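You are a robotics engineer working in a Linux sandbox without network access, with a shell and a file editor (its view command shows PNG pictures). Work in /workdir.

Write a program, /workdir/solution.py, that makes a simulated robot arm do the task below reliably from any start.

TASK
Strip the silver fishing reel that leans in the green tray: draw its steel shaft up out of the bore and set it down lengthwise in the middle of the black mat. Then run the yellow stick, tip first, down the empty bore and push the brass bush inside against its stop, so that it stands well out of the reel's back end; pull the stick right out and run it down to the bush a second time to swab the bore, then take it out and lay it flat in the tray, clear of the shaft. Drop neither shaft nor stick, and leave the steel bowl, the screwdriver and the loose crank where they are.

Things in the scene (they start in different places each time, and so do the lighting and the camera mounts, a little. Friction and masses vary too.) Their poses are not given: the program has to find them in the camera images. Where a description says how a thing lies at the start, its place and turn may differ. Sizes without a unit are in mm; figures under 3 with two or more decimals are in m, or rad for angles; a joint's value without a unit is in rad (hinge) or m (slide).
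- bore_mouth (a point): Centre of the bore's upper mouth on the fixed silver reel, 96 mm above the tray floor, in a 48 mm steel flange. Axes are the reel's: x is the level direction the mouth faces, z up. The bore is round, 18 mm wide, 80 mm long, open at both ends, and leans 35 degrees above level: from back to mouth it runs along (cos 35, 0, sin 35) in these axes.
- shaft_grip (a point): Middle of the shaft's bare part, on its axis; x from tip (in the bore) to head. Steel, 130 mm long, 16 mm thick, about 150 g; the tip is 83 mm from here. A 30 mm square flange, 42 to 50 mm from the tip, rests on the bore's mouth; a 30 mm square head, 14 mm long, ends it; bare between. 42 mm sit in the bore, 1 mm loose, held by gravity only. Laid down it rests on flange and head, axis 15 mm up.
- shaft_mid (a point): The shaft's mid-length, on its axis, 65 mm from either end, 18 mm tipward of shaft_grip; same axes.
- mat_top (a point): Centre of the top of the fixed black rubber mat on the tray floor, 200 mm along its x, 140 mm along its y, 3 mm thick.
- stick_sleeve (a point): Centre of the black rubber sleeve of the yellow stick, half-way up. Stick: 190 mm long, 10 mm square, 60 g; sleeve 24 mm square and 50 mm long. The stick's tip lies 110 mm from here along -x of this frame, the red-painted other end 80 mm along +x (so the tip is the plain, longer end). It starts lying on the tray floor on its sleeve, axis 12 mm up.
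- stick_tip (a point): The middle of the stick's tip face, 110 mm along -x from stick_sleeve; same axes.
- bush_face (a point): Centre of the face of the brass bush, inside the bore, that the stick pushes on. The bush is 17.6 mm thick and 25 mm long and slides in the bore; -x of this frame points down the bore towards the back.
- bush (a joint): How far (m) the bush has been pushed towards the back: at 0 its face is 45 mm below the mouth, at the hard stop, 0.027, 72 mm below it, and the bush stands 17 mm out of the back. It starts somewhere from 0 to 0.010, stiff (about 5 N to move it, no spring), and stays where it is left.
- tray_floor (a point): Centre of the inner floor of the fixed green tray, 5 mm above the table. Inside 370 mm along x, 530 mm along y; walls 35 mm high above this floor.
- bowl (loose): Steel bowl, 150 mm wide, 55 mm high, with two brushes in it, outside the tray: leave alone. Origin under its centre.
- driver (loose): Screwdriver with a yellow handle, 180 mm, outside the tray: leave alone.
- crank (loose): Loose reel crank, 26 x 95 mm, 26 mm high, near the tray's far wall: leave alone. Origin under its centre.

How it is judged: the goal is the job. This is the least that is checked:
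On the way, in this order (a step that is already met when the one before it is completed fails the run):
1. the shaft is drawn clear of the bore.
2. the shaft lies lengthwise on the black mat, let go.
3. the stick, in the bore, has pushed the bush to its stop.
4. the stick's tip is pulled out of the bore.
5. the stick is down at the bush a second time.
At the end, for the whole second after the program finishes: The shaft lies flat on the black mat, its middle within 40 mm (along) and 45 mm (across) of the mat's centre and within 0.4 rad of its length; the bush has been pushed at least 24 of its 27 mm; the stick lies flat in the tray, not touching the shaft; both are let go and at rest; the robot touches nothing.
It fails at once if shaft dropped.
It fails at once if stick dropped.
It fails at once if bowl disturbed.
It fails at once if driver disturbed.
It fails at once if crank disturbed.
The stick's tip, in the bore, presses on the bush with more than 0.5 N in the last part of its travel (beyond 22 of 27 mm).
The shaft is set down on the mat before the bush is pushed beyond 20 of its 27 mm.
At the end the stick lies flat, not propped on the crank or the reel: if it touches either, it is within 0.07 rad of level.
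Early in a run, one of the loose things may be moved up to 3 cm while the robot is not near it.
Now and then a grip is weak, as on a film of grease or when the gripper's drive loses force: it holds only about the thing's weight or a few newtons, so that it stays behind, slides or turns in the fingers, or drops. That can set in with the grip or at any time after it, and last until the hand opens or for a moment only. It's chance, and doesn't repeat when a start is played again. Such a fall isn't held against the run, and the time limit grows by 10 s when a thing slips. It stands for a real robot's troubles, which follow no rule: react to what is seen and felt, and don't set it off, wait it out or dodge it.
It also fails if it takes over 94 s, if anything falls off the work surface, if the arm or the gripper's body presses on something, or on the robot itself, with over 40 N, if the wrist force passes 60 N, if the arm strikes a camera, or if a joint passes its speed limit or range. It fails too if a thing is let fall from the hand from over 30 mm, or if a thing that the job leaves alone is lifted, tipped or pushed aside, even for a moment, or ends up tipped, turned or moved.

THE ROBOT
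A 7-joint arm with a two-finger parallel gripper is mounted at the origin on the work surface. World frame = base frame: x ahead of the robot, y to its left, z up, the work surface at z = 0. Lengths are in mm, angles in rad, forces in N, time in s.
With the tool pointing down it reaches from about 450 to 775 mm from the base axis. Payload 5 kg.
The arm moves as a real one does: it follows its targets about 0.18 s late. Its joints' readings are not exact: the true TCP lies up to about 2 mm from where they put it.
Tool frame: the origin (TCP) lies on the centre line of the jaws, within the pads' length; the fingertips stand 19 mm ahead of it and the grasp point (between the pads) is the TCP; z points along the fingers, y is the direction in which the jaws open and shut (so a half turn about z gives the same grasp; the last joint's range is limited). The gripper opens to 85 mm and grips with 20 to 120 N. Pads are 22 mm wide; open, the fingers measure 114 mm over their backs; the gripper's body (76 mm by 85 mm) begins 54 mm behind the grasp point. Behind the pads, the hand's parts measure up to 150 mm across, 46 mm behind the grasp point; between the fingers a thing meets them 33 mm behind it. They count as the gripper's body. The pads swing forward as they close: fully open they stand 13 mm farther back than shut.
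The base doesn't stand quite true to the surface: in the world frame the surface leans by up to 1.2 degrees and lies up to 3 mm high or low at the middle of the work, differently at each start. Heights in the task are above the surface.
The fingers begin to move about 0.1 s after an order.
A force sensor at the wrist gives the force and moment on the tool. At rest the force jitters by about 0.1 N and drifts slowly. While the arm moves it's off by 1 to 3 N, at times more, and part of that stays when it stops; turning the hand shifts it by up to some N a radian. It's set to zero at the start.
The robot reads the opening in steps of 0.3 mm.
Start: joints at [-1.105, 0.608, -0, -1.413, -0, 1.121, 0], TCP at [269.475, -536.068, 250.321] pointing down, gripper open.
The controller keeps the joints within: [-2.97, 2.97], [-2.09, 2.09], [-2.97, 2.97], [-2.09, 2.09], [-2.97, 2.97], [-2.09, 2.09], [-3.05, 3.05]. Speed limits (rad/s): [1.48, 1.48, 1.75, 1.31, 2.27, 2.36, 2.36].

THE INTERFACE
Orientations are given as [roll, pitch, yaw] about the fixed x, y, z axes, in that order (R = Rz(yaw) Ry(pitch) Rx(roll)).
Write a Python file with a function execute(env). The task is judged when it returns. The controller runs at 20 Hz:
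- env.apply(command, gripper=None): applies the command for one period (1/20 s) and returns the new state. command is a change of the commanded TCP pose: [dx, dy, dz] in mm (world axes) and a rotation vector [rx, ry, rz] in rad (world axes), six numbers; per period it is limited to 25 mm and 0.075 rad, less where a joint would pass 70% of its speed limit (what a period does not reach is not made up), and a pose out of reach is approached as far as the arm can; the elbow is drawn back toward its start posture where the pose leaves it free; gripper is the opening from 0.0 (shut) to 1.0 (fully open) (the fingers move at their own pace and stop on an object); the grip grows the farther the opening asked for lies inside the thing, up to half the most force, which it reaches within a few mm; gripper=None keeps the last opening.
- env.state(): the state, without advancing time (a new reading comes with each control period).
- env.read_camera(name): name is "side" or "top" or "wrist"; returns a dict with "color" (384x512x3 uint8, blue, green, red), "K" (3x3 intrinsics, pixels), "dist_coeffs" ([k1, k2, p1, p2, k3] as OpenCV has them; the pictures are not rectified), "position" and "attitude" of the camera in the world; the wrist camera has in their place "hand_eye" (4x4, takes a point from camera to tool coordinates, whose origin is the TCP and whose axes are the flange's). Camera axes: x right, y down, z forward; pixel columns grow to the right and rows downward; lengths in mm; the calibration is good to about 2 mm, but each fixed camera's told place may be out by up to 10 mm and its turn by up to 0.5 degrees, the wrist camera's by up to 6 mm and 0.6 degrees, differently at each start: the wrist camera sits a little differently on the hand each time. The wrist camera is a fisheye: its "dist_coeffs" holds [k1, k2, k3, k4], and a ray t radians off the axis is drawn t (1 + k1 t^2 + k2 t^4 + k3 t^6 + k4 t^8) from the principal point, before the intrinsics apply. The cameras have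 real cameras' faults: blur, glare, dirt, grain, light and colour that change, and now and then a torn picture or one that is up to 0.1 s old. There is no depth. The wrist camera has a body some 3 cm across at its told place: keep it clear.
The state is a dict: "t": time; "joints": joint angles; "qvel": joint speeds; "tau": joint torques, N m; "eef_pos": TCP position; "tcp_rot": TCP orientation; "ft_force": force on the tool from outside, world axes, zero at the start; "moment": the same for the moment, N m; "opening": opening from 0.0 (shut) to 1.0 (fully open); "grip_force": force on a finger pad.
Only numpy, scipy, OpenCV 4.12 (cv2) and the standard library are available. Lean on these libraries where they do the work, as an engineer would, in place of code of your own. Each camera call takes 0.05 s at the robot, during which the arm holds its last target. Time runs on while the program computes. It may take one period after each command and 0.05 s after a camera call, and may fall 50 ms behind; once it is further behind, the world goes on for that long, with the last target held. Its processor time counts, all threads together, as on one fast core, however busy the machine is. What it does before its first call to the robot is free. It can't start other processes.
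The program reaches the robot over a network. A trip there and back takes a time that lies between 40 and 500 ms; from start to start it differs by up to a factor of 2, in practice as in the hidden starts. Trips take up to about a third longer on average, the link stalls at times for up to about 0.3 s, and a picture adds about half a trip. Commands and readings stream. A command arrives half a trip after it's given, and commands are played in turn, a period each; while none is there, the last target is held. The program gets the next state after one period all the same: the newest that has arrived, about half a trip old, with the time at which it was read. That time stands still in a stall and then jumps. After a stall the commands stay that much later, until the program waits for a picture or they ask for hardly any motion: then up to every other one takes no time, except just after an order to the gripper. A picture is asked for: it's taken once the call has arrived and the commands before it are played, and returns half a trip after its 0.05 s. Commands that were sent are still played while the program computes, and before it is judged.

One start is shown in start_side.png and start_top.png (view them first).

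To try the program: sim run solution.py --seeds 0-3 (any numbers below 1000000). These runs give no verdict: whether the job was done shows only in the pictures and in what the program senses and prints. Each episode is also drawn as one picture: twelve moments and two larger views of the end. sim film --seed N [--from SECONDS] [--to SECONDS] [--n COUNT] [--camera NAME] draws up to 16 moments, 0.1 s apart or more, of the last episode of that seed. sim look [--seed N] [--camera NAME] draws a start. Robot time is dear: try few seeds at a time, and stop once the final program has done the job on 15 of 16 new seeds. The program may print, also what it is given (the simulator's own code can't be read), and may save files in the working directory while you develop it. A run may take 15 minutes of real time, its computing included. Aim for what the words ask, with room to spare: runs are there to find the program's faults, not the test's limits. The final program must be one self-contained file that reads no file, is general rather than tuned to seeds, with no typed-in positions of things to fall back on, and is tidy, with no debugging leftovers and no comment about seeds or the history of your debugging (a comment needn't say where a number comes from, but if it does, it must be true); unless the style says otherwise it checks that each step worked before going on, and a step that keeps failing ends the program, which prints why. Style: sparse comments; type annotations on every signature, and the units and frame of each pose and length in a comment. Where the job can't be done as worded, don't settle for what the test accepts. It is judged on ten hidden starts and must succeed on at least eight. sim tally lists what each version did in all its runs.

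```bash
cd /workdir; ls -la; sim --help; sim run --help; sim film --help; sim look --help; nproc; python3 -V
```

View /workdir/start_side.png

View /workdir/start_top.png

```text
total 416
drwxr-xr-x  3 agent agent   4096 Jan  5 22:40 .
drwxr-xr-x 23 root  root    4096 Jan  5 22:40 ..
drwxr-xr-x  2 agent agent   4096 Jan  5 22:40 pics
-rw-r--r--  1 agent agent 217621 Jan  1  1970 start_side.png
-rw-r--r--  1 agent agent 189501 Jan  1  1970 start_top.png
usage: sim [-h] {run,look,film,tally} ...

positional arguments:
  {run,look,film,tally}

options:
  -h, --help            show this help message and exit
usage: sim run [-h] [--seeds SEEDS] [--film] program

positional arguments:
  program

options:
  -h, --help     show this help message and exit
  --seeds SEEDS
  --film
usage: sim film [-h] [--seed SEED] [--from START] [--to STOP] [--n N]
                [--camera CAMERA]

options:
  -h, --help       show this help message and exit
  --seed SEED
  --from START
  --to STOP
  --n N
  --camera CAMERA
usage: sim look [-h] [--seed SEED] [--camera CAMERA]

options:
  -h, --help       show this help message and exit
  --seed SEED
  --camera CAMERA
4
Python 3.13.15
```

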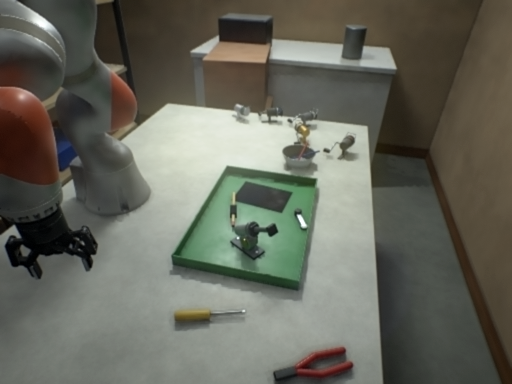

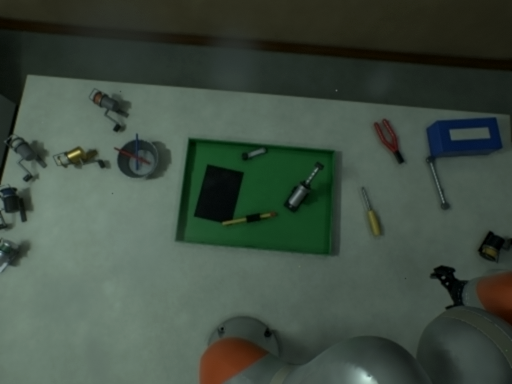

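```bash
cd /workdir; ls -la . pics; sim tally; for s in 1 2 3 4 5 6; do sim look --seed $s --camera top; done; sim look --seed 1 --camera wrist; sim look --seed 1; ls pics
```

```text
.:
total 416
drwxr-xr-x  3 agent agent   4096 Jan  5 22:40 .
drwxr-xr-x 23 root  root    4096 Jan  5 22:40 ..
drwxr-xr-x  2 agent agent   4096 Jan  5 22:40 pics
-rw-r--r--  1 agent agent 217621 Jan  1  1970 start_side.png
-rw-r--r--  1 agent agent 189501 Jan  1  1970 start_top.png

pics:
total 8
drwxr-xr-x 2 agent agent 4096 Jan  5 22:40 .
drwxr-xr-x 3 agent agent 4096 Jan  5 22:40 ..
no runs yet
picture: /workdir/pics/look_1.png
picture: /workdir/pics/look_2.png
picture: /workdir/pics/look_3.png
picture: /workdir/pics/look_4.png
picture: /workdir/pics/look_5.png
picture: /workdir/pics/look_6.png
picture: /workdir/pics/look_7.png
picture: /workdir/pics/look_8.png
look_1.png
look_2.png
look_3.png
look_4.png
look_5.png
look_6.png
look_7.png
look_8.png
```

```bash
cd /workdir; python3 -c "
import cv2,numpy as np
ims=[cv2.imread(f'pics/look_{i}.png') for i in range(1,9)]
print([i.shape for i in ims])
c=[cv2.resize(i[100:290,130:390],None,fx=2.5,fy=2.5,interpolation=cv2.INTER_CUBIC) for i in ims[:6]]
cv2.imwrite('m.png',np.vstack([np.hstack(c[:3]),np.hstack(c[3:])]))
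"
```

View /workdir/m.png

View /workdir/pics/look_7.png

```text
[(384, 512, 3), (384, 512, 3), (384, 512, 3), (384, 512, 3), (384, 512, 3), (384, 512, 3), (384, 512, 3), (384, 512, 3)]
```

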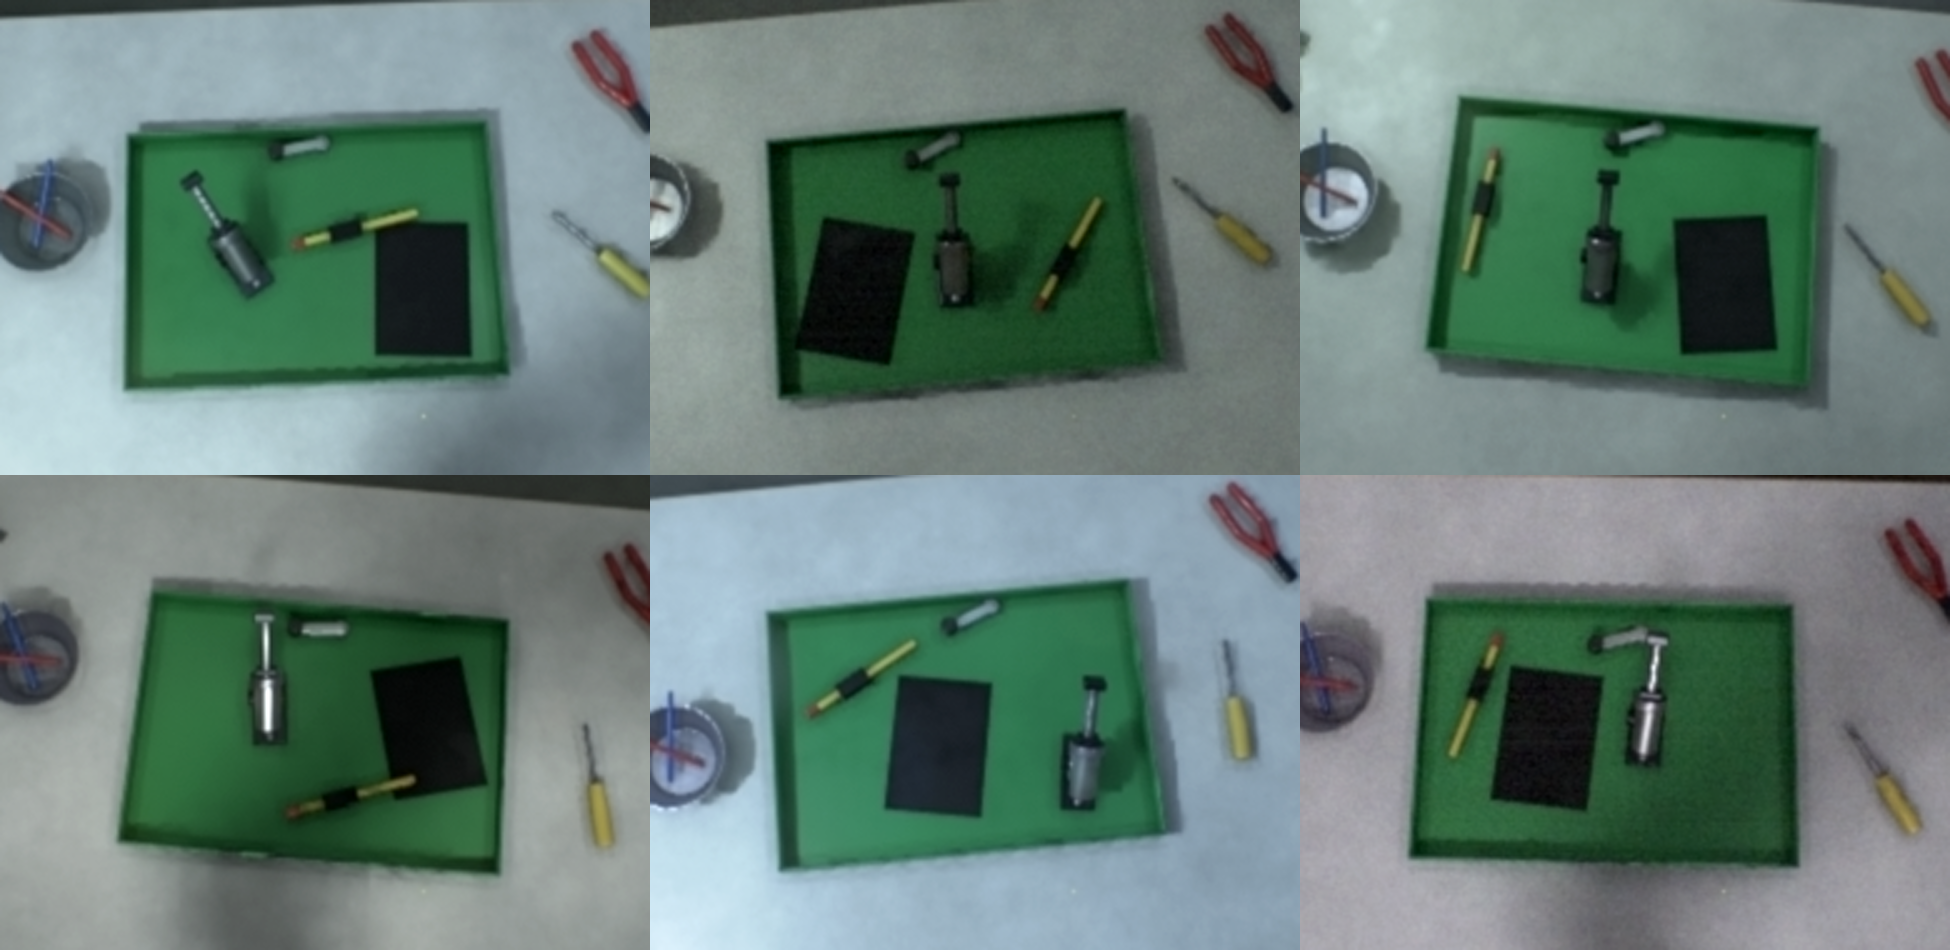

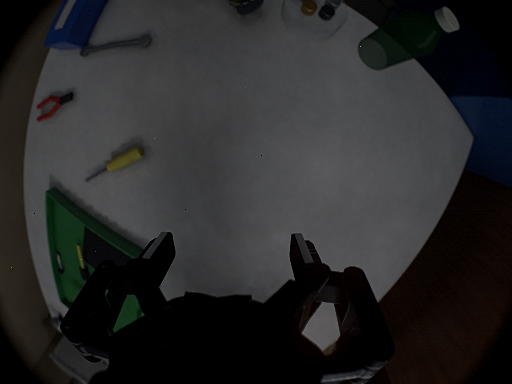

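```bash
cd /workdir; mkdir -p dev data; cat > dev/probe0.py <<'E'
import numpy as np, pickle, time
from scipy.spatial.transform import Rotation as Ro
def execute(env):
    np.set_printoptions(precision=4,suppress=True)
    s=env.state(); print(s)
    out=[]
    for n in ('top','side','wrist'):
        t=env.state()['t']; c=env.read_camera(n); print(n,{k:v for k,v in c.items() if k!='color'}, t, env.state()['t'])
        out.append((n,c,env.state()))
    P=[np.array(s['eef_pos'],float),Ro.from_euler('xyz',s['tcp_rot'])]
    log=[]
    def go(p,R,n):
        p0,R0=P; rv=(R*R0.inv()).as_rotvec(); last=0
        for i in range(1,n+1):
            u=i/n; u=u*u*(3-2*u)
            s=env.apply(np.r_[(np.array(p)-p0)*(u-last),rv*(u-last)]); last=u
            log.append((p0+(np.array(p)-p0)*u,s))
        P[:]=np.array(p,float),R
        for i in range(12): s=env.apply(np.zeros(6)); log.append((P[0],s))
        c=env.read_camera('wrist'); s=env.state()
        print(s['t'],s['eef_pos'],p,s['joints'],s['ft_force'],s['moment'])
        out.append(('wrist',c,s))
    D=lambda yaw,tilt=0: Ro.from_euler('y',-tilt)*Ro.from_euler('xyz',[np.pi,0,yaw])
    y0=s['tcp_rot'][2]
    y=y0+1.105
    go([520,-150,280],D(y),50)
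    go([560,0,280],D(y),30)
    go([560,-100,220],D(y),30)
    go([600,-100,250],D(y,0.6),30)
    for g in (0.6,0.3,0.0):
        for i in range(25): s=env.apply(np.zeros(6),g); log.append((P[0],s))
        out.append(('wrist',env.read_camera('wrist'),env.state()))
    for n in ('top','side'): out.append((n,env.read_camera(n),env.state()))
    pickle.dump((out,log),open('data/p0.pkl','wb'))
E
cp dev/probe0.py probe.py; sim run probe.py --seeds 0; ls data pics
```

```text
seed 0: ran (16.85 s)
  peaks (forces smoothed over 0.04 s; joint_speed as a share of its limit): {'wrist_N': 0.81, 'joint_speed': 0.32}
  printed:
    {'t': 0.0, 'joints': array([-1.105 ,  0.6078,  0.    , -1.4132, -0.    ,  1.1206,  0.    ]), 'qvel': array([-0.0028, -0.0011, -0.0023, -0.0002,  0.0015,  0.0046,  0.0005]), 'tau': array([ -0.2685, -57.7975,  -0.61  ,  24.0778,  -0.6627,  -0.0312,
             0.0159]), 'eef_pos': array([ 269.4785, -536.0703,  250.3229]), 'tcp_rot': array([-3.1416, -0.    , -1.105 ]), 'ft_force': array([0., 0., 0.]), 'moment': array([-0.0014, -0.0009, -0.0021]), 'grip_force': 0.0, 'opening': 0.9985128805620607}
    top {'K': array([[340.576,   0.   , 255.5  ],
           [  0.   , 340.576, 191.5  ],
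           [  0.   ,   0.   ,   1.   ]]), 'dist_coeffs': array([-0.05,  0.06,  0.  ,  0.  ,  0.  ]), 'position': array([ 300.6989,  -21.1632, 1215.1363]), 'attitude': array([-2.916 ,  0.0137, -1.5977])} 0.0 0.15
    side {'K': array([[342.1653,   0.    , 255.5   ],
           [  0.    , 342.1653, 191.5   ],
           [  0.    ,   0.    ,   1.    ]]), 'dist_coeffs': array([-0.05,  0.06,  0.  ,  0.  ,  0.  ]), 'position': array([ 759.7053, -936.1139,  727.3681]), 'attitude': array([-2.1543, -0.0078,  0.2232])} 0.15 0.3833
    wrist {'K': array([[212.116,   0.   , 252.668],
           [  0.   , 212.38 , 190.9  ],
           [  0.   ,   0.   ,   1.   ]]), 'dist_coeffs': array([-0.0184, -0.0012, -0.0013,  0.    ]), 'hand_eye': array([[  -0.0008,   -0.9513,   -0.3083,   79.2074],
           [   1.    ,   -0.0005,   -0.001 ,   13.704 ],
           [   0.0008,   -0.3083,    0.9513, -123.7946],
           [   0.    ,    0.    ,    0.    ,    1.    ]])} 0.3833 0.575
    3.8833 [ 519.9899 -149.9971  279.9905] [520, -150, 280] [-0.431   0.4572  0.2038 -1.5808 -0.0997  1.1139 -0.2035] [-1.5846 -0.2883 -0.3065] [-0.0085  0.0596  0.018 ]
    6.1667 [559.9922  -0.0025 279.9971] [560, 0, 280] [-0.0904  0.4935  0.1268 -1.5191 -0.0662  1.1332  0.0496] [-1.2357 -0.198  -0.1982] [-0.0085  0.0377  0.0071]
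    8.475 [559.9982 -99.9936 220.0023] [560, -100, 220] [-0.2053  0.5779  0.0407 -1.5502 -0.0262  1.014  -0.1573] [-1.0593 -0.1323  0.205 ] [-0.0041  0.0364  0.0083]
    10.775 [ 599.9924 -100.0021  249.9966] [600, -100, 250] [-0.3993  0.3884  0.2138 -1.9251  0.1849  0.2533 -0.3905] [-0.9531 -0.098  -0.607 ] [-0.0123  0.6632  0.0163]
seed 0 drawn, picture: /workdir/pics/film_1_0.png
1 run
data:
p0.pkl

pics:
film_1_0.png
look_1.png
look_2.png
look_3.png
look_4.png
look_5.png
look_6.png
look_7.png
look_8.png
```

```bash
cd /workdir; python3 -c "
import cv2,numpy as np,pickle
np.set_printoptions(precision=2,suppress=True,linewidth=200)
out,log=pickle.load(open('data/p0.pkl','rb'))
w=[cv2.resize(c['color'],None,fx=2,fy=2,interpolation=cv2.INTER_CUBIC) for n,c,s in out[3:]]
cv2.imwrite('m.png',np.vstack([np.hstack([w[0],w[2]]),np.hstack([w[3],w[6]])]))
for p,s in log[:64:2]: print(round(s['t'],3),p,s['eef_pos'],s['ft_force'])
for p,s in log[-75::2]: print(round(s['t'],3),s['opening'],s['grip_force'],s['ft_force'])
"
```

View /workdir/m.png

View /workdir/pics/film_1_0.png

```text
0.617 [ 269.78 -535.61  250.36] [ 269.47 -536.07  250.32] [ 0.05 -0.12  0.1 ]
0.717 [ 272.08 -532.07  250.63] [ 269.48 -536.07  250.32] [-0.06 -0.04 -0.04]
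0.825 [ 276.49 -525.26  251.15] [ 269.78 -535.62  250.34] [-0.49 -0.35  0.08]
0.925 [ 282.83 -515.49  251.9 ] [ 271.07 -533.55  250.5 ] [-0.48 -0.79 -0.78]
1.025 [ 290.91 -503.05  252.86] [ 274.17 -528.8   250.86] [ 0.79  0.02 -0.27]
1.125 [ 300.52 -488.23  254.  ] [ 279.18 -521.19  251.45] [-0.68 -0.   -0.24]
1.225 [ 311.48 -471.35  255.3 ] [ 286.02 -510.81  252.27] [-0.28 -0.59 -0.25]
1.325 [ 323.59 -452.68  256.73] [ 294.53 -497.89  253.28] [-1.61 -0.36 -0.4 ]
1.425 [ 336.67 -432.53  258.28] [ 304.52 -482.69  254.47] [-0.4  -0.75 -1.7 ]
1.517 [ 350.51 -411.19  259.92] [ 314.83 -467.    255.69] [-0.1   0.81 -0.37]
1.625 [ 364.93 -388.97  261.63] [ 328.21 -446.61  257.27] [-0.43  0.99  1.02]
1.725 [ 379.74 -366.15  263.38] [ 341.5  -426.31  258.84] [-0.07  0.88 -0.73]
1.825 [ 394.74 -343.04  265.16] [ 355.49 -404.91  260.48] [-0.64  0.17  0.16]
1.925 [ 409.74 -319.92  266.94] [ 369.97 -382.7   262.18] [ 0.85  0.42 -0.22]
2.025 [ 424.55 -297.1   268.69] [ 384.77 -359.97  263.92] [ 0.42  0.33 -1.04]
2.117 [ 438.97 -274.88  270.4 ] [ 398.41 -338.93  265.53] [-1.76 -0.38  1.04]
2.225 [ 452.81 -253.54  272.04] [ 414.54 -314.19  267.44] [-1.71 -0.43  0.4 ]
2.325 [ 465.89 -233.39  273.59] [ 429.08 -291.68  269.14] [-0.63  1.31  0.49]
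2.425 [ 478.   -214.72  275.02] [ 443.2  -269.85  270.81] [-0.78  0.27 -1.18]
2.517 [ 488.96 -197.84  276.32] [ 455.57 -250.67  272.28] [-1.75 -0.33 -0.51]
2.625 [ 498.57 -183.02  277.46] [ 469.31 -229.36  273.92] [-0.63 -0.42 -0.39]
2.725 [ 506.64 -170.58  278.42] [ 480.93 -211.28  275.31] [-0.08  0.91 -1.74]
2.817 [ 512.99 -160.81  279.17] [ 490.52 -196.32  276.46] [-0.56  0.64 -0.08]
2.925 [ 517.4  -154.    279.69] [ 500.34 -180.97  277.64] [ 0.49 -0.   -0.46]
3.025 [ 519.7  -150.46  279.96] [ 507.76 -169.33  278.52] [-0.81 -0.88  1.13]
3.125 [ 520. -150.  280.] [ 513.39 -160.49  279.2 ] [-0.73  0.31 -0.62]
3.225 [ 520. -150.  280.] [ 517.09 -154.61  279.64] [-0.83 -0.48  0.44]
3.325 [ 520. -150.  280.] [ 518.89 -151.75  279.85] [-0.7  -0.41 -0.39]
3.417 [ 520. -150.  280.] [ 519.56 -150.68  279.93] [-1.58 -0.26 -0.14]
3.517 [ 520. -150.  280.] [ 519.84 -150.25  279.97] [-1.64  0.   -0.24]
3.625 [ 520. -150.  280.] [ 519.94 -150.08  279.98] [-1.64 -0.16 -0.35]
3.933 [ 520.13 -149.51  280.  ] [ 520.   -149.99  280.  ] [-1.68 -0.2  -0.61]
10.833 0.9985128805620607 0.0 [-1.06 -0.22 -0.52]
10.933 0.9985128805620607 0.0 [-0.97 -0.23 -0.59]
11.033 0.9229156908665105 0.0 [-1.13 -0.2  -0.44]
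11.133 0.7622716627634659 0.0 [-0.89 -0.39 -0.71]
11.225 0.6110772833723652 0.0 [-0.84 -0.17 -0.58]
11.325 0.5984777517564402 0.0 [-1.17 -0.09 -0.55]
11.433 0.5984777517564402 0.0 [-1.04  0.09 -0.51]
11.533 0.5984777517564402 0.0 [-1.19 -0.22 -0.3 ]
11.633 0.5984777517564402 0.0 [-1.16 -0.24 -0.43]
11.725 0.5984777517564402 0.0 [-1.14 -0.14 -0.51]
11.825 0.5984777517564402 0.0 [-0.93 -0.12 -0.36]
11.933 0.5984777517564402 0.0 [-1.   -0.16 -0.55]
12.025 0.5984777517564402 0.0 [-1.09 -0.22 -0.73]
12.325 0.5984777517564402 0.0 [-1.07 -0.08 -0.63]
12.433 0.5921779859484777 0.0 [-1.09 -0.05 -0.6 ]
12.525 0.4441334894613583 0.0 [-0.99 -0.15 -0.76]
12.625 0.3023887587822014 0.0 [-0.96 -0.14 -0.54]
12.733 0.2992388758782201 0.0 [-1.16 -0.07 -0.64]
12.833 0.2992388758782201 0.0 [-0.98 -0.13 -0.46]
12.933 0.2992388758782201 0.0 [-1.14 -0.   -0.58]
13.025 0.2992388758782201 0.0 [-0.95 -0.28 -0.68]
13.125 0.2992388758782201 0.0 [-0.95 -0.17 -0.58]
13.233 0.2992388758782201 0.0 [-0.96 -0.07 -0.57]
13.333 0.2992388758782201 0.0 [-1.07 -0.07 -0.67]
13.433 0.2992388758782201 0.0 [-1.17 -0.06 -0.47]
13.742 0.2992388758782201 0.0 [-0.89 -0.19 -0.56]
13.833 0.2992388758782201 0.0 [-1.22 -0.16 -0.56]
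13.933 0.2456908665105386 0.0 [-0.87  0.04 -0.52]
14.033 0.07244730679156908 0.0 [-1.05 -0.02 -0.53]
14.133 0.0 0.0 [-0.94 -0.12 -0.64]
14.242 0.0 0.0 [-0.99 -0.08 -0.44]
14.342 0.0 0.0 [-1.16 -0.18 -0.58]
14.433 0.0 0.0 [-1.02 -0.38 -0.8 ]
14.542 0.0 0.0 [-1.09 -0.21 -0.55]
14.633 0.0 0.0 [-1.13 -0.32 -0.54]
14.742 0.0 0.0 [-1.07 -0.19 -0.75]
14.842 0.0 0.0 [-1.14 -0.28 -0.54]
14.933 0.0 0.0 [-1.03 -0.17 -0.64]
```

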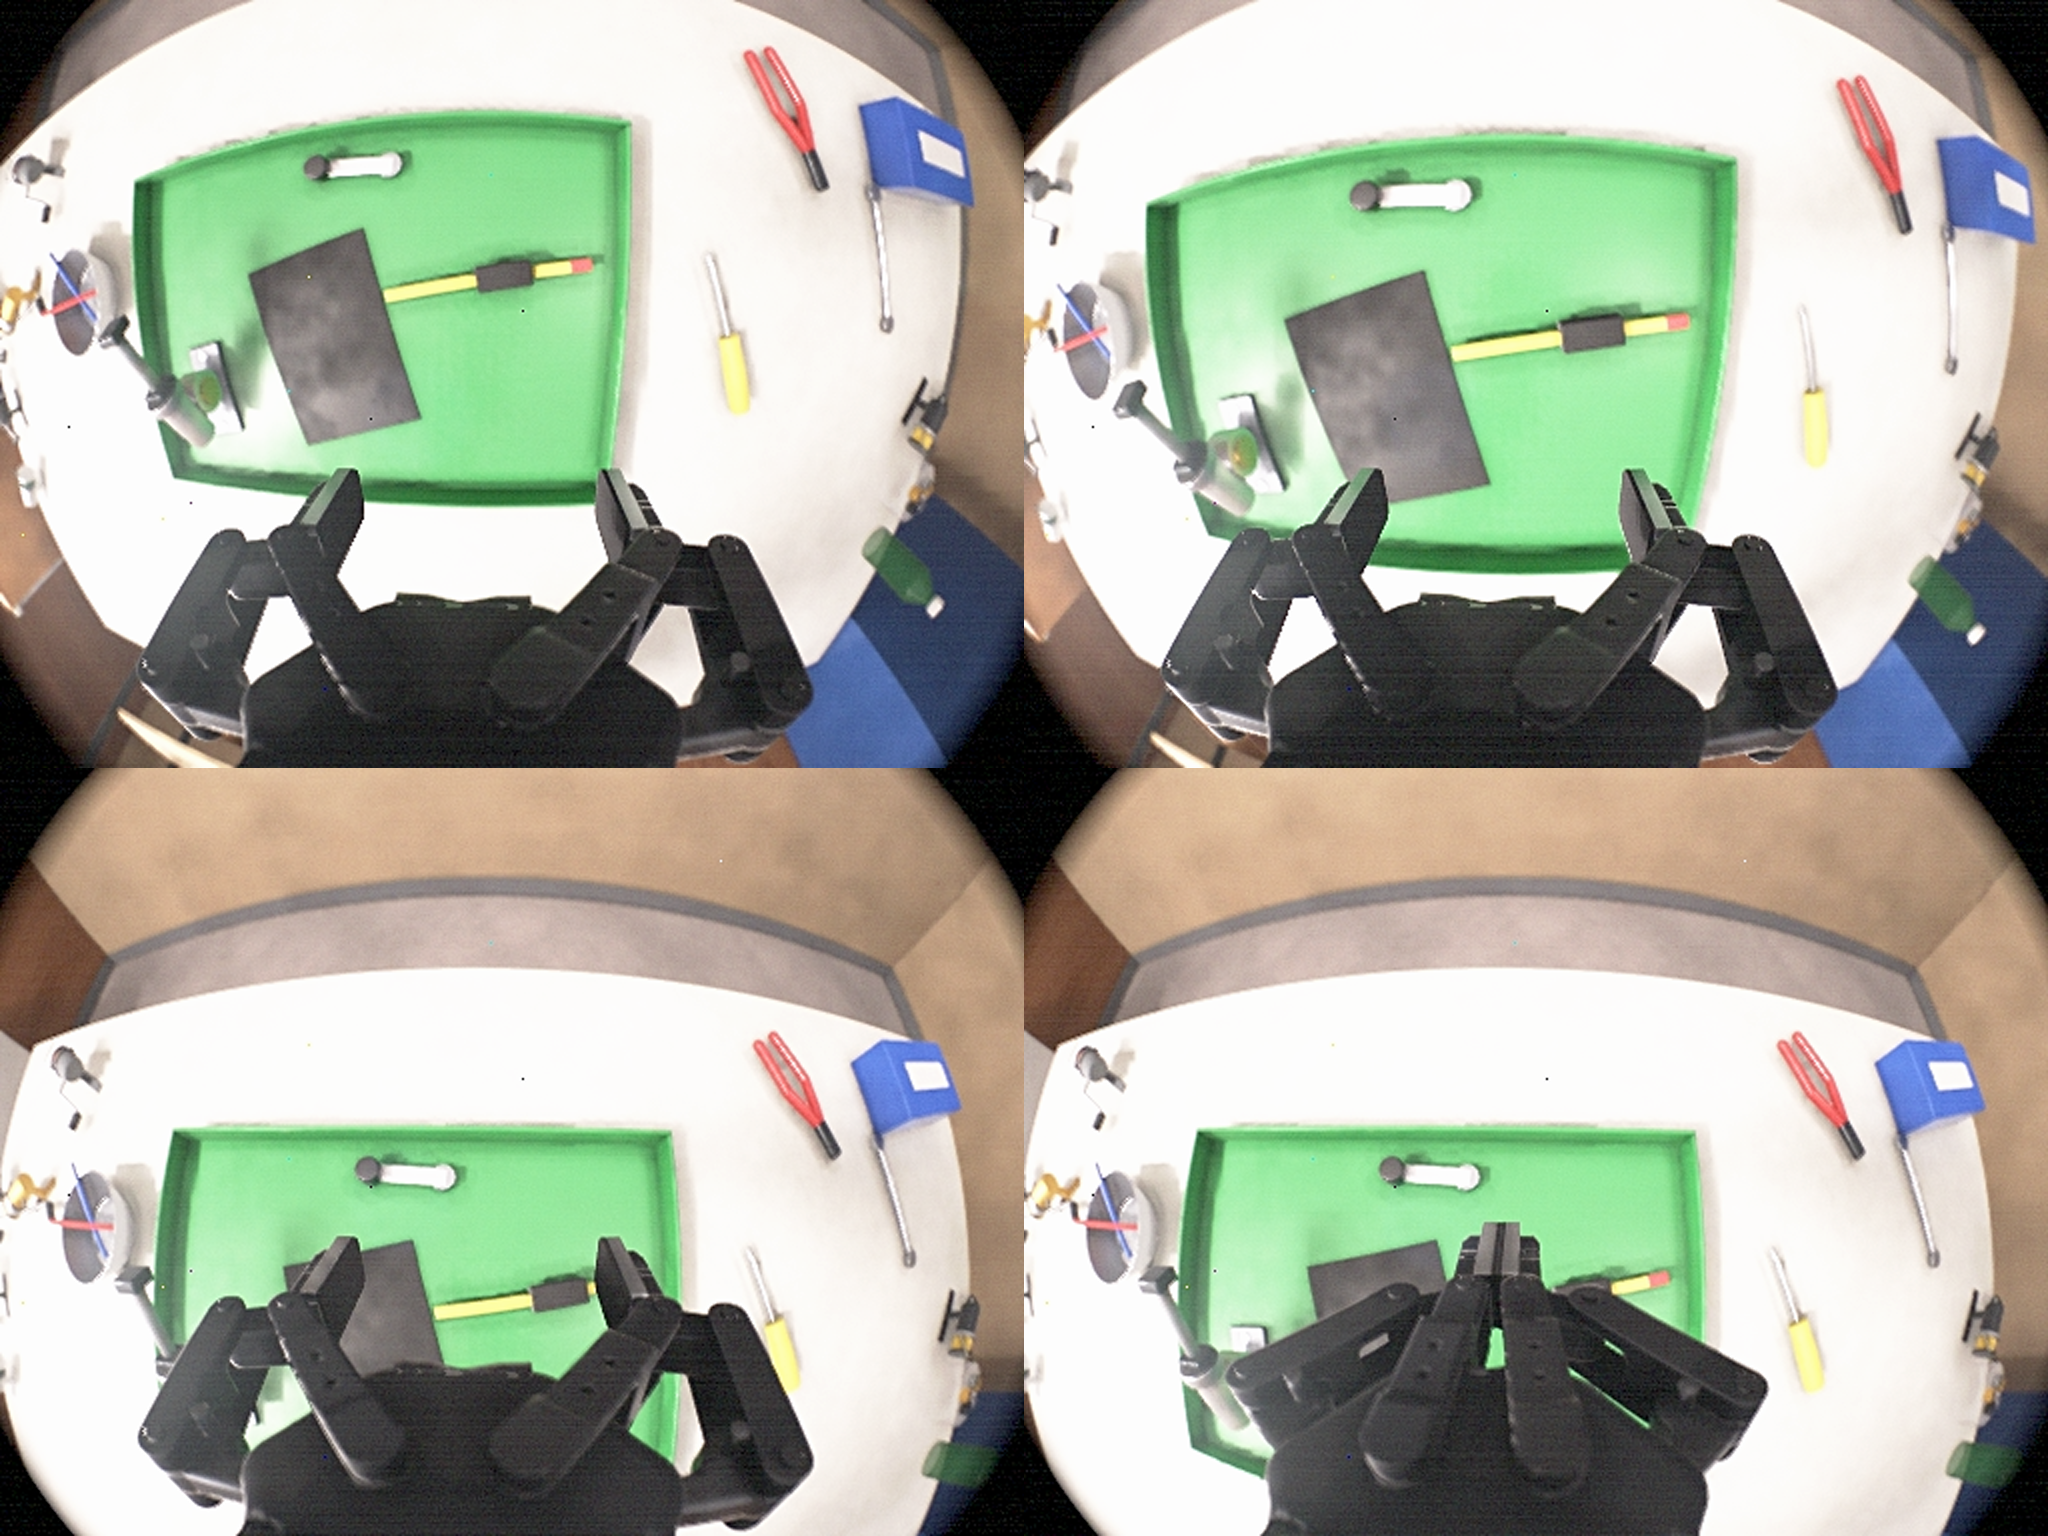

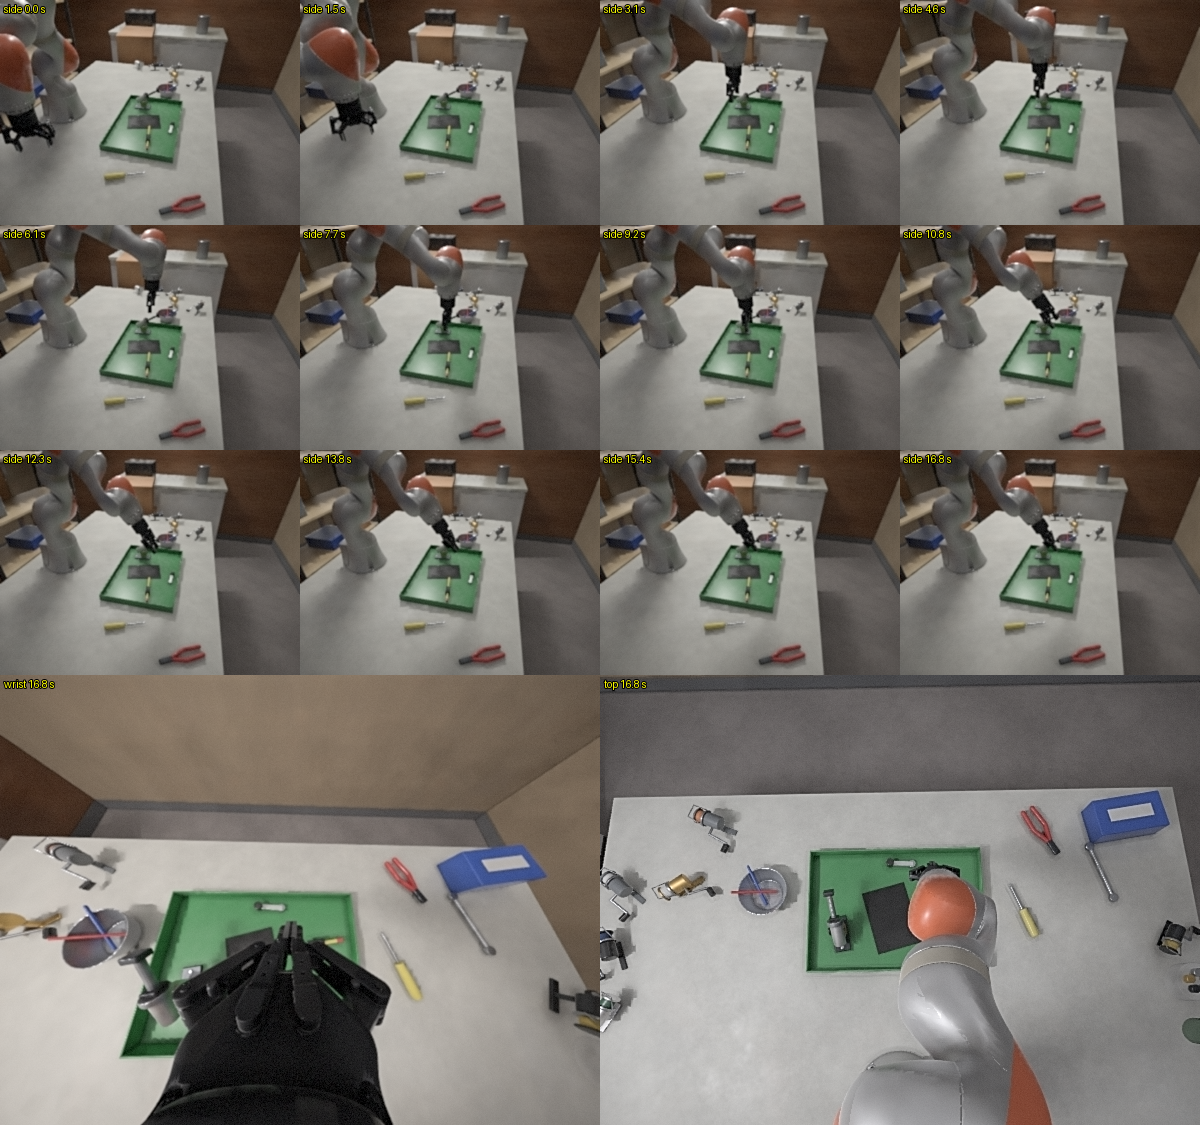

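```bash
cd /workdir; for s in $(seq 7 30); do sim look --seed $s --camera top >/dev/null; done; python3 -c "
import cv2,numpy as np,pickle
ims=[cv2.imread(f'pics/look_{i}.png') for i in range(9,33)]
c=[cv2.putText(cv2.resize(i[120:275,155:355],None,fx=2,fy=2,interpolation=cv2.INTER_CUBIC),str(k+7),(5,20),0,0.7,(0,0,255),2) for k,i in enumerate(ims)]
c.append(c[0]*0)
cv2.imwrite('m.png',np.vstack([np.hstack(c[i:i+5]) for i in range(0,25,5)]))
out,log=pickle.load(open('data/p0.pkl','rb'))
a=cv2.resize(out[4][1]['color'][150:290,40:200],None,fx=6,fy=6,interpolation=cv2.INTER_CUBIC)
b=cv2.resize(out[1][1]['color'][130:200,205:285],None,fx=12,fy=12,interpolation=cv2.INTER_CUBIC)
cv2.imwrite('m2.png',np.hstack([a,b]))
"
```

View /workdir/m.png

View /workdir/m2.png

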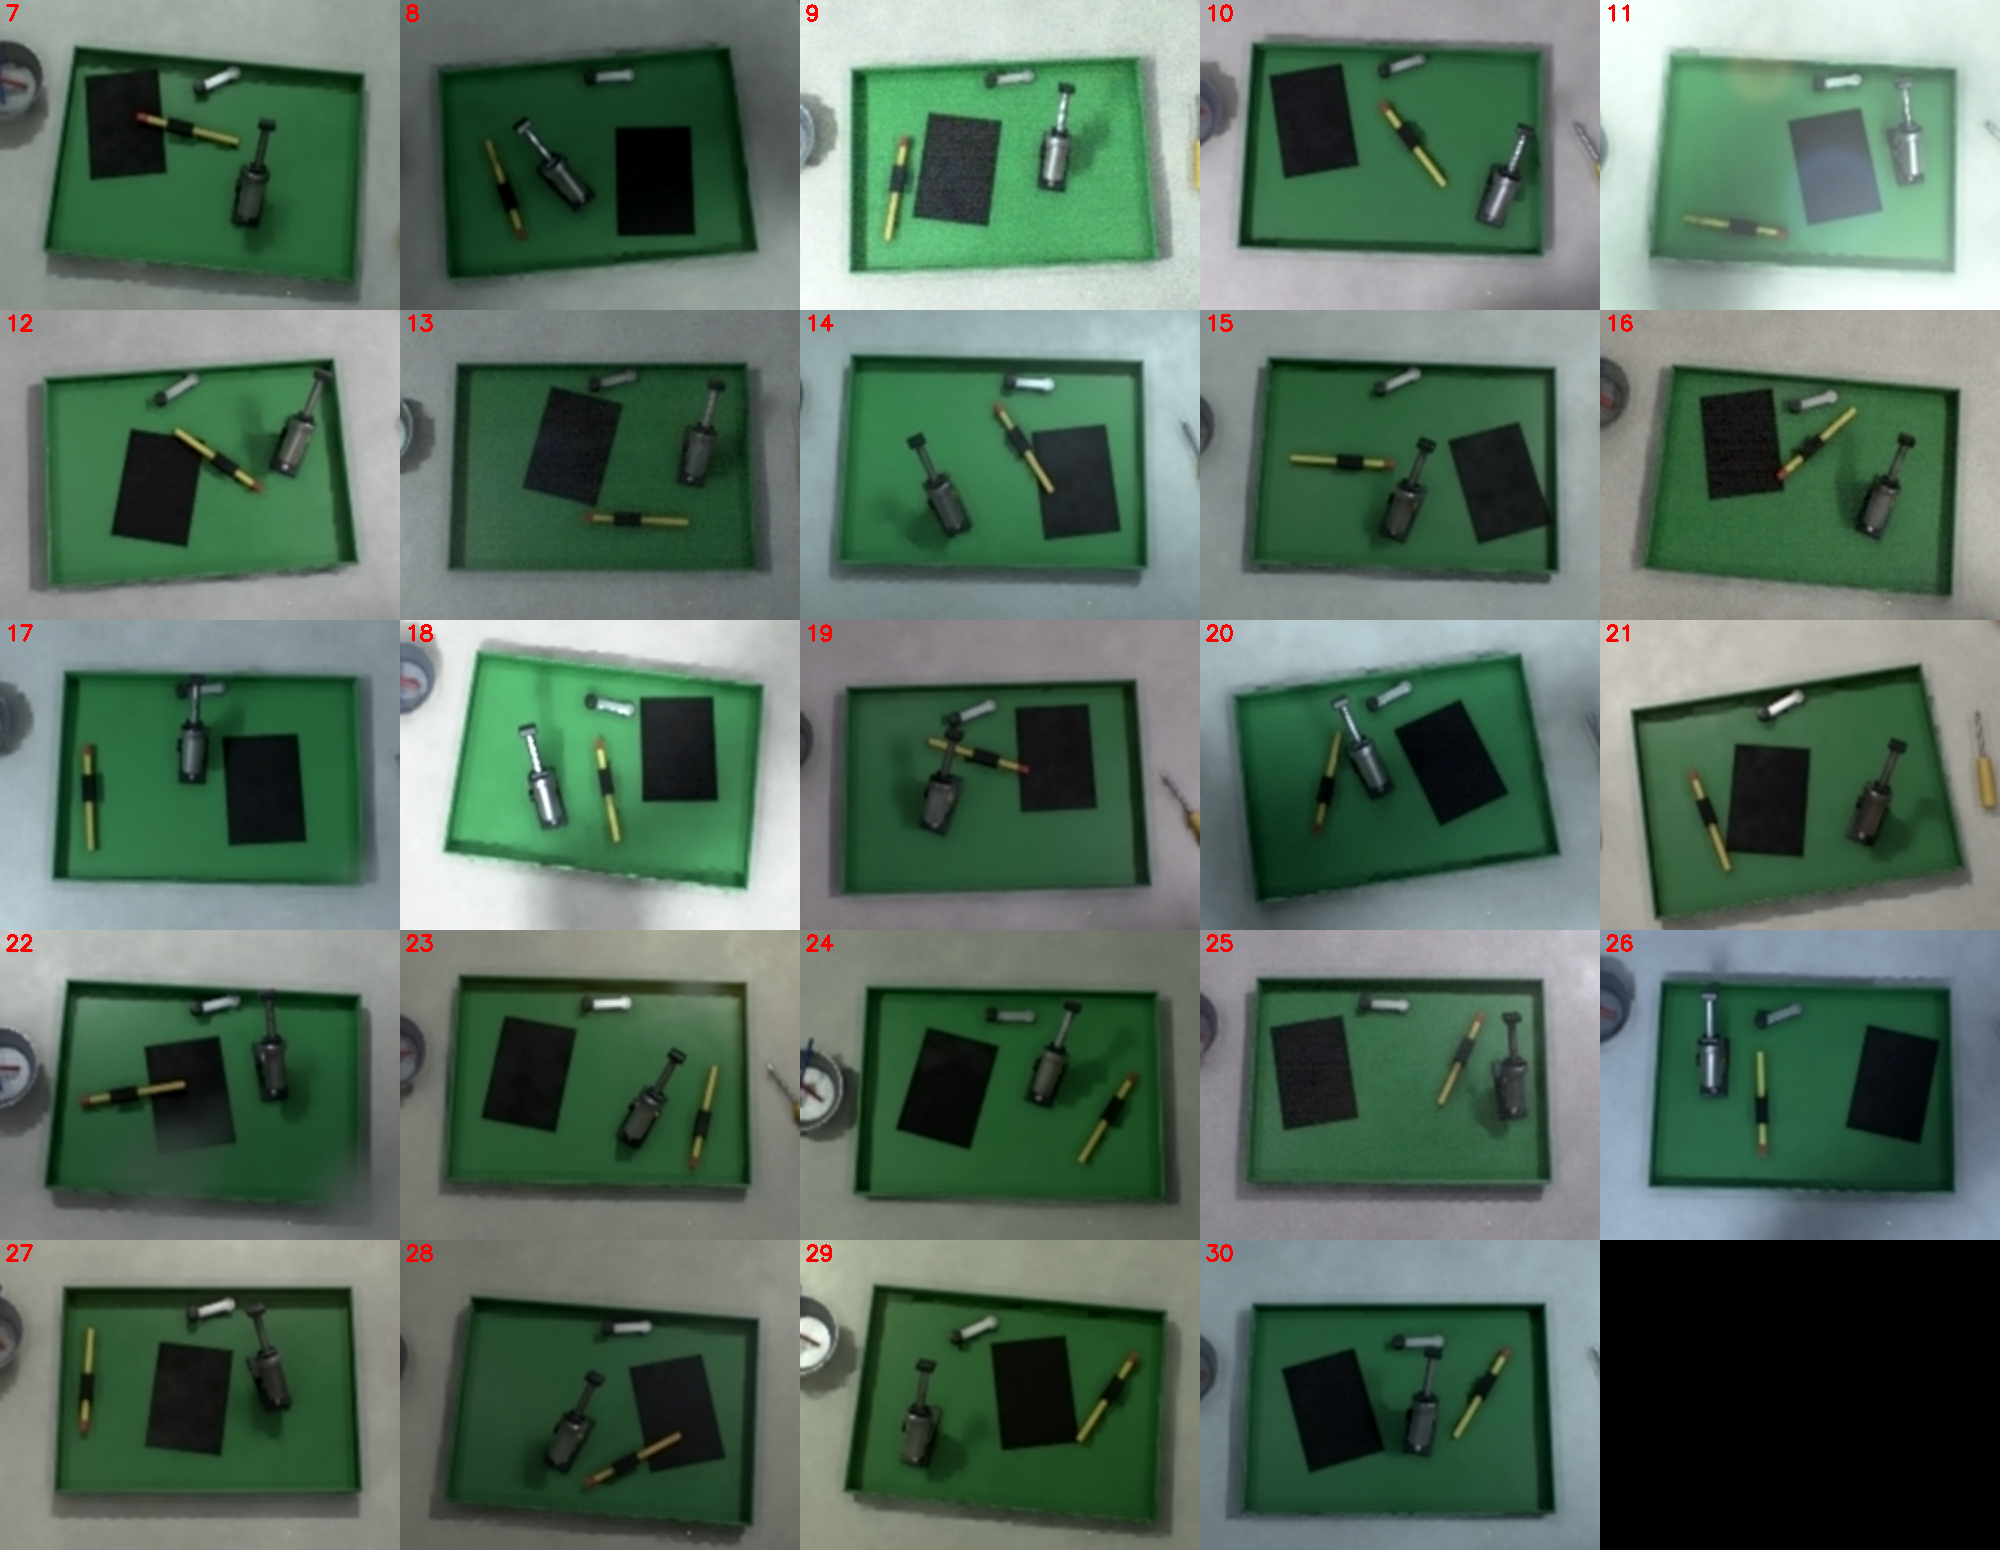

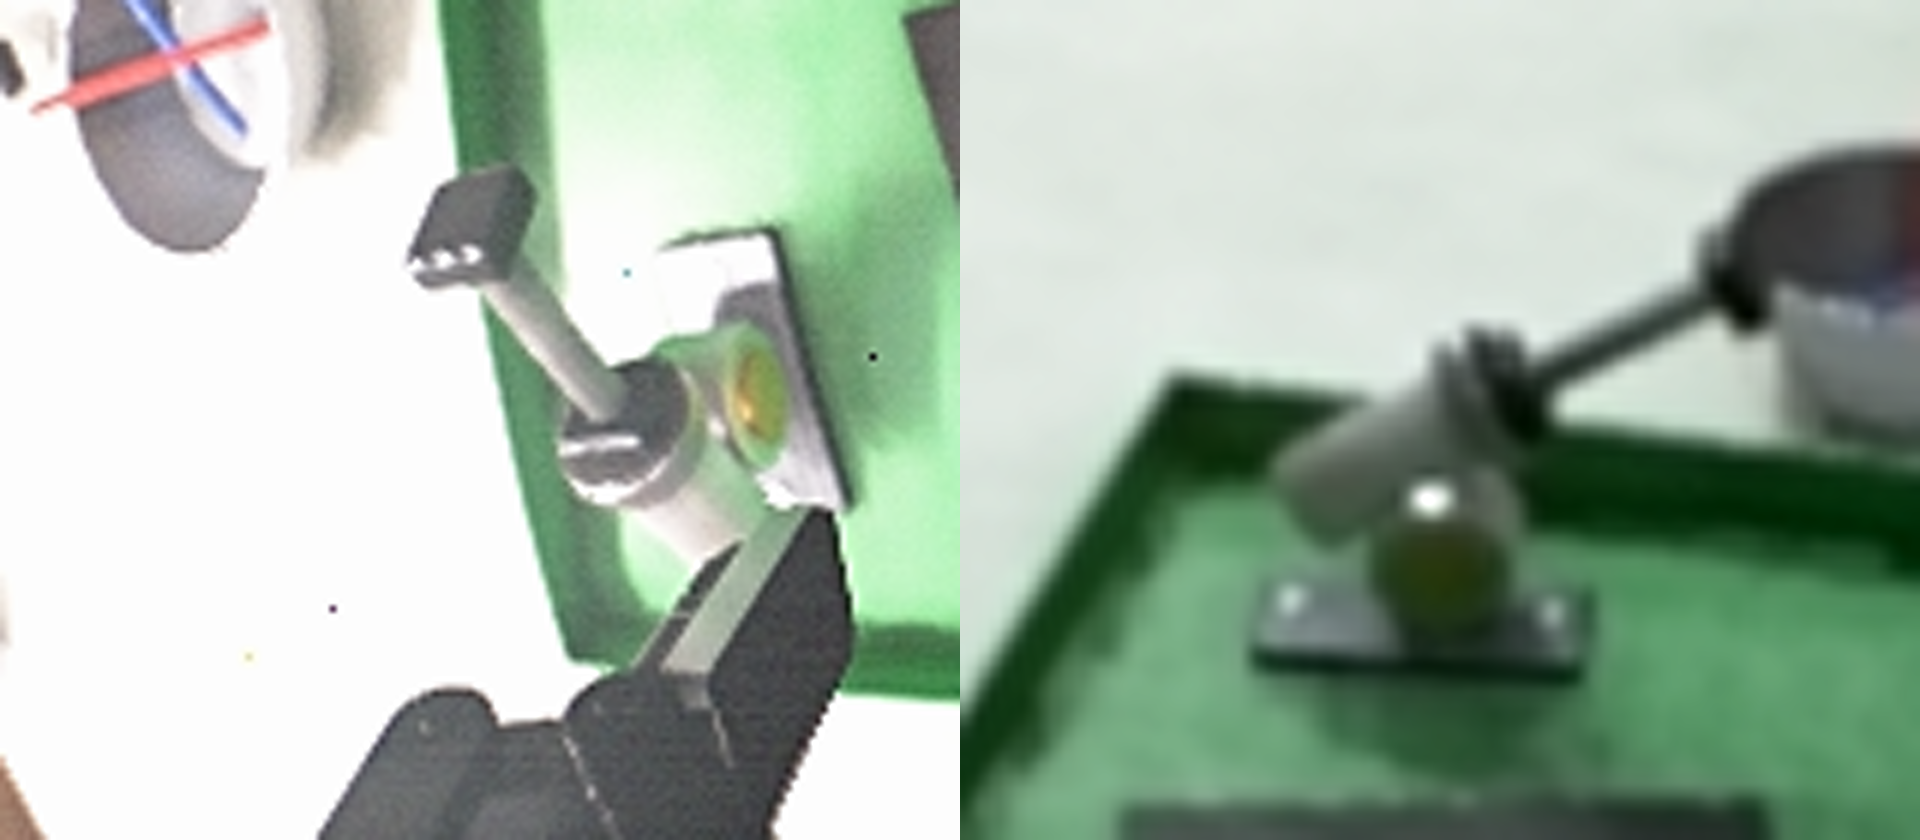

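```bash
cd /workdir; cat > dev/kin.py <<'E'
import numpy as np,pickle,cv2
from scipy.spatial.transform import Rotation as Ro
np.set_printoptions(precision=3,suppress=True,linewidth=200)
out,log=pickle.load(open('data/p0.pkl','rb'))
AX=np.array([[0,0,1],[0,1,0],[0,0,1],[0,-1,0],[0,0,1],[0,1,0],[0,0,1.]])
L=[360,420,0,400,0,280.3,0]
def fk(q):
    R=np.eye(3);p=np.zeros(3);a=[];o=[]
    for i in range(7):
        a.append(R@AX[i]);o.append(p);R=R@cv2.Rodrigues(AX[i]*q[i])[0];p=p+R[:,2]*L[i]
    a=np.array(a);o=np.array(o)
    return p,R@np.diag([-1,-1,1]),np.vstack([np.cross(a,p-o).T,a.T])
for _,s in log[::40]:
    p,R,J=fk(s['joints']);print(p-s['eef_pos'],Ro.from_matrix(R@Ro.from_euler('xyz',s['tcp_rot']).as_matrix().T).as_rotvec())
q0=log[0][1]['joints']
for i in range(0,len(log)-6,6):
    a,b=log[i][1],log[i+6][1];q=(a['joints']+b['joints'])/2
    n=np.linalg.svd(fk(q)[2])[2][-1];n*=np.sign(n[2])
    print(round(a['t'],2),q,round(n@(b['joints']-a['joints'])/6,5),round(n@(q0-q),3),round(-n[2]*q[2],3), round(np.linalg.norm(b['joints']-a['joints']),3))
E
python3 dev/kin.py
```

```text
[ 0.  -0.   0.1] [-0.  0. -0.]
[ 0.  -0.   0.1] [-0.  0. -0.]
[0.  0.  0.1] [-0. -0. -0.]
[-0.  -0.   0.1] [-0. -0. -0.]
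[-0.015 -0.     0.099] [-0. -0. -0.]
[-0.056  0.     0.083] [-0. -0. -0.]
[-0.056  0.     0.083] [-0. -0. -0.]
0.62 [-1.104  0.606  0.001 -1.416 -0.001  1.12  -0.001] -1e-05 0.0 -0.001 0.008
0.93 [-1.088  0.589  0.011 -1.441 -0.007  1.112 -0.011] -0.00021 0.001 -0.008 0.068
1.23 [-1.045  0.549  0.037 -1.499 -0.021  1.094 -0.033] -0.00084 0.005 -0.026 0.118
1.52 [-0.972  0.496  0.08  -1.573 -0.042  1.074 -0.064] -0.00196 0.017 -0.057 0.144
1.82 [-0.876  0.451  0.131 -1.633 -0.064  1.063 -0.092] -0.00305 0.037 -0.093 0.134
2.12 [-0.766  0.426  0.183 -1.658 -0.086  1.065 -0.116] -0.00449 0.065 -0.131 0.134
2.42 [-0.652  0.426  0.226 -1.649 -0.105  1.079 -0.138] -0.00542 0.095 -0.162 0.122
2.73 [-0.555  0.441  0.25  -1.619 -0.119  1.097 -0.159] -0.00608 0.126 -0.179 0.1
3.02 [-0.489  0.455  0.252 -1.592 -0.122  1.11  -0.178] -0.00622 0.158 -0.181 0.056
3.33 [-0.455  0.459  0.234 -1.582 -0.115  1.115 -0.191] -0.00581 0.193 -0.168 0.035
3.62 [-0.435  0.458  0.21  -1.581 -0.103  1.114 -0.201] -0.00607 0.228 -0.151 0.036
4.13 [-0.407  0.456  0.191 -1.581 -0.093  1.113 -0.194] -0.00383 0.258 -0.137 0.043
4.42 [-0.354  0.457  0.181 -1.578 -0.089  1.114 -0.151] -0.00443 0.282 -0.13 0.097
4.72 [-0.273  0.465  0.175 -1.567 -0.087  1.118 -0.078] -0.00443 0.306 -0.126 0.123
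5.03 [-0.192  0.478  0.169 -1.547 -0.086  1.125 -0.004] -0.00409 0.325 -0.122 0.103
5.33 [-0.134  0.489  0.16  -1.528 -0.083  1.131  0.042] -0.00413 0.344 -0.115 0.056
5.63 [-0.105  0.494  0.146 -1.52  -0.076  1.133  0.055] -0.00367 0.365 -0.105 0.023
5.93 [-0.093  0.494  0.13  -1.519 -0.068  1.133  0.05 ] -0.00381 0.387 -0.093 0.023
6.42 [-0.091  0.496  0.114 -1.523 -0.06   1.126  0.036] -0.00245 0.405 -0.082 0.032
6.72 [-0.109  0.508  0.098 -1.532 -0.053  1.104  0.   ] -0.00255 0.416 -0.07 0.071
7.03 [-0.143  0.528  0.081 -1.543 -0.046  1.072 -0.052] -0.00206 0.423 -0.057 0.082
7.33 [-0.179  0.552  0.065 -1.549 -0.04   1.042 -0.103] -0.00168 0.426 -0.045 0.069
7.62 [-0.202  0.57   0.054 -1.55  -0.034  1.022 -0.139] -0.00149 0.43 -0.037 0.035
7.92 [-0.209  0.577  0.047 -1.55  -0.03   1.015 -0.153] -0.00123 0.437 -0.032 0.008
8.22 [-0.206  0.577  0.042 -1.551 -0.027  1.013 -0.157] -0.00132 0.444 -0.029 0.008
8.72 [-0.207  0.563  0.04  -1.571 -0.019  0.977 -0.163] -0.00086 0.453 -0.027 0.086
9.02 [-0.221  0.52   0.048 -1.637  0.002  0.857 -0.184] -0.00085 0.465 -0.032 0.209
9.32 [-0.253  0.46   0.071 -1.738  0.045  0.664 -0.227] -0.00066 0.474 -0.045 0.266
9.62 [-0.301  0.416  0.114 -1.831  0.101  0.471 -0.289] -0.00026 0.472 -0.065 0.222
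9.92 [-0.359  0.395  0.171 -1.894  0.155  0.329 -0.352] -0.00023 0.469 -0.084 0.171
10.22 [-0.393  0.389  0.207 -1.921  0.182  0.263 -0.386] 5e-05 0.471 -0.09 0.026
10.53 [-0.399  0.388  0.213 -1.925  0.185  0.254 -0.39 ] 0.00012 0.471 -0.09 0.001
11.03 [-0.399  0.388  0.214 -1.925  0.185  0.253 -0.39 ] 0.0001 0.47 -0.09 0.001
11.32 [-0.4    0.388  0.214 -1.925  0.184  0.253 -0.39 ] 0.0002 0.469 -0.09 0.001
11.63 [-0.4    0.388  0.215 -1.925  0.183  0.253 -0.389] 0.00012 0.468 -0.091 0.001
11.93 [-0.4    0.389  0.215 -1.925  0.183  0.253 -0.389] 0.0002 0.468 -0.091 0.001
12.43 [-0.401  0.389  0.216 -1.925  0.182  0.253 -0.388] 0.0001 0.467 -0.091 0.001
12.73 [-0.401  0.389  0.216 -1.925  0.182  0.253 -0.388] 0.00014 0.466 -0.091 0.001
13.03 [-0.401  0.389  0.216 -1.925  0.181  0.253 -0.387] 0.0001 0.465 -0.091 0.001
13.33 [-0.402  0.389  0.217 -1.925  0.181  0.253 -0.387] 0.0002 0.465 -0.091 0.001
13.83 [-0.402  0.389  0.217 -1.925  0.18   0.253 -0.386] 7e-05 0.464 -0.091 0.0
14.13 [-0.402  0.389  0.217 -1.925  0.18   0.253 -0.386] 0.00013 0.463 -0.091 0.001
14.43 [-0.402  0.389  0.217 -1.925  0.179  0.253 -0.386] 0.0001 0.463 -0.092 0.001
```

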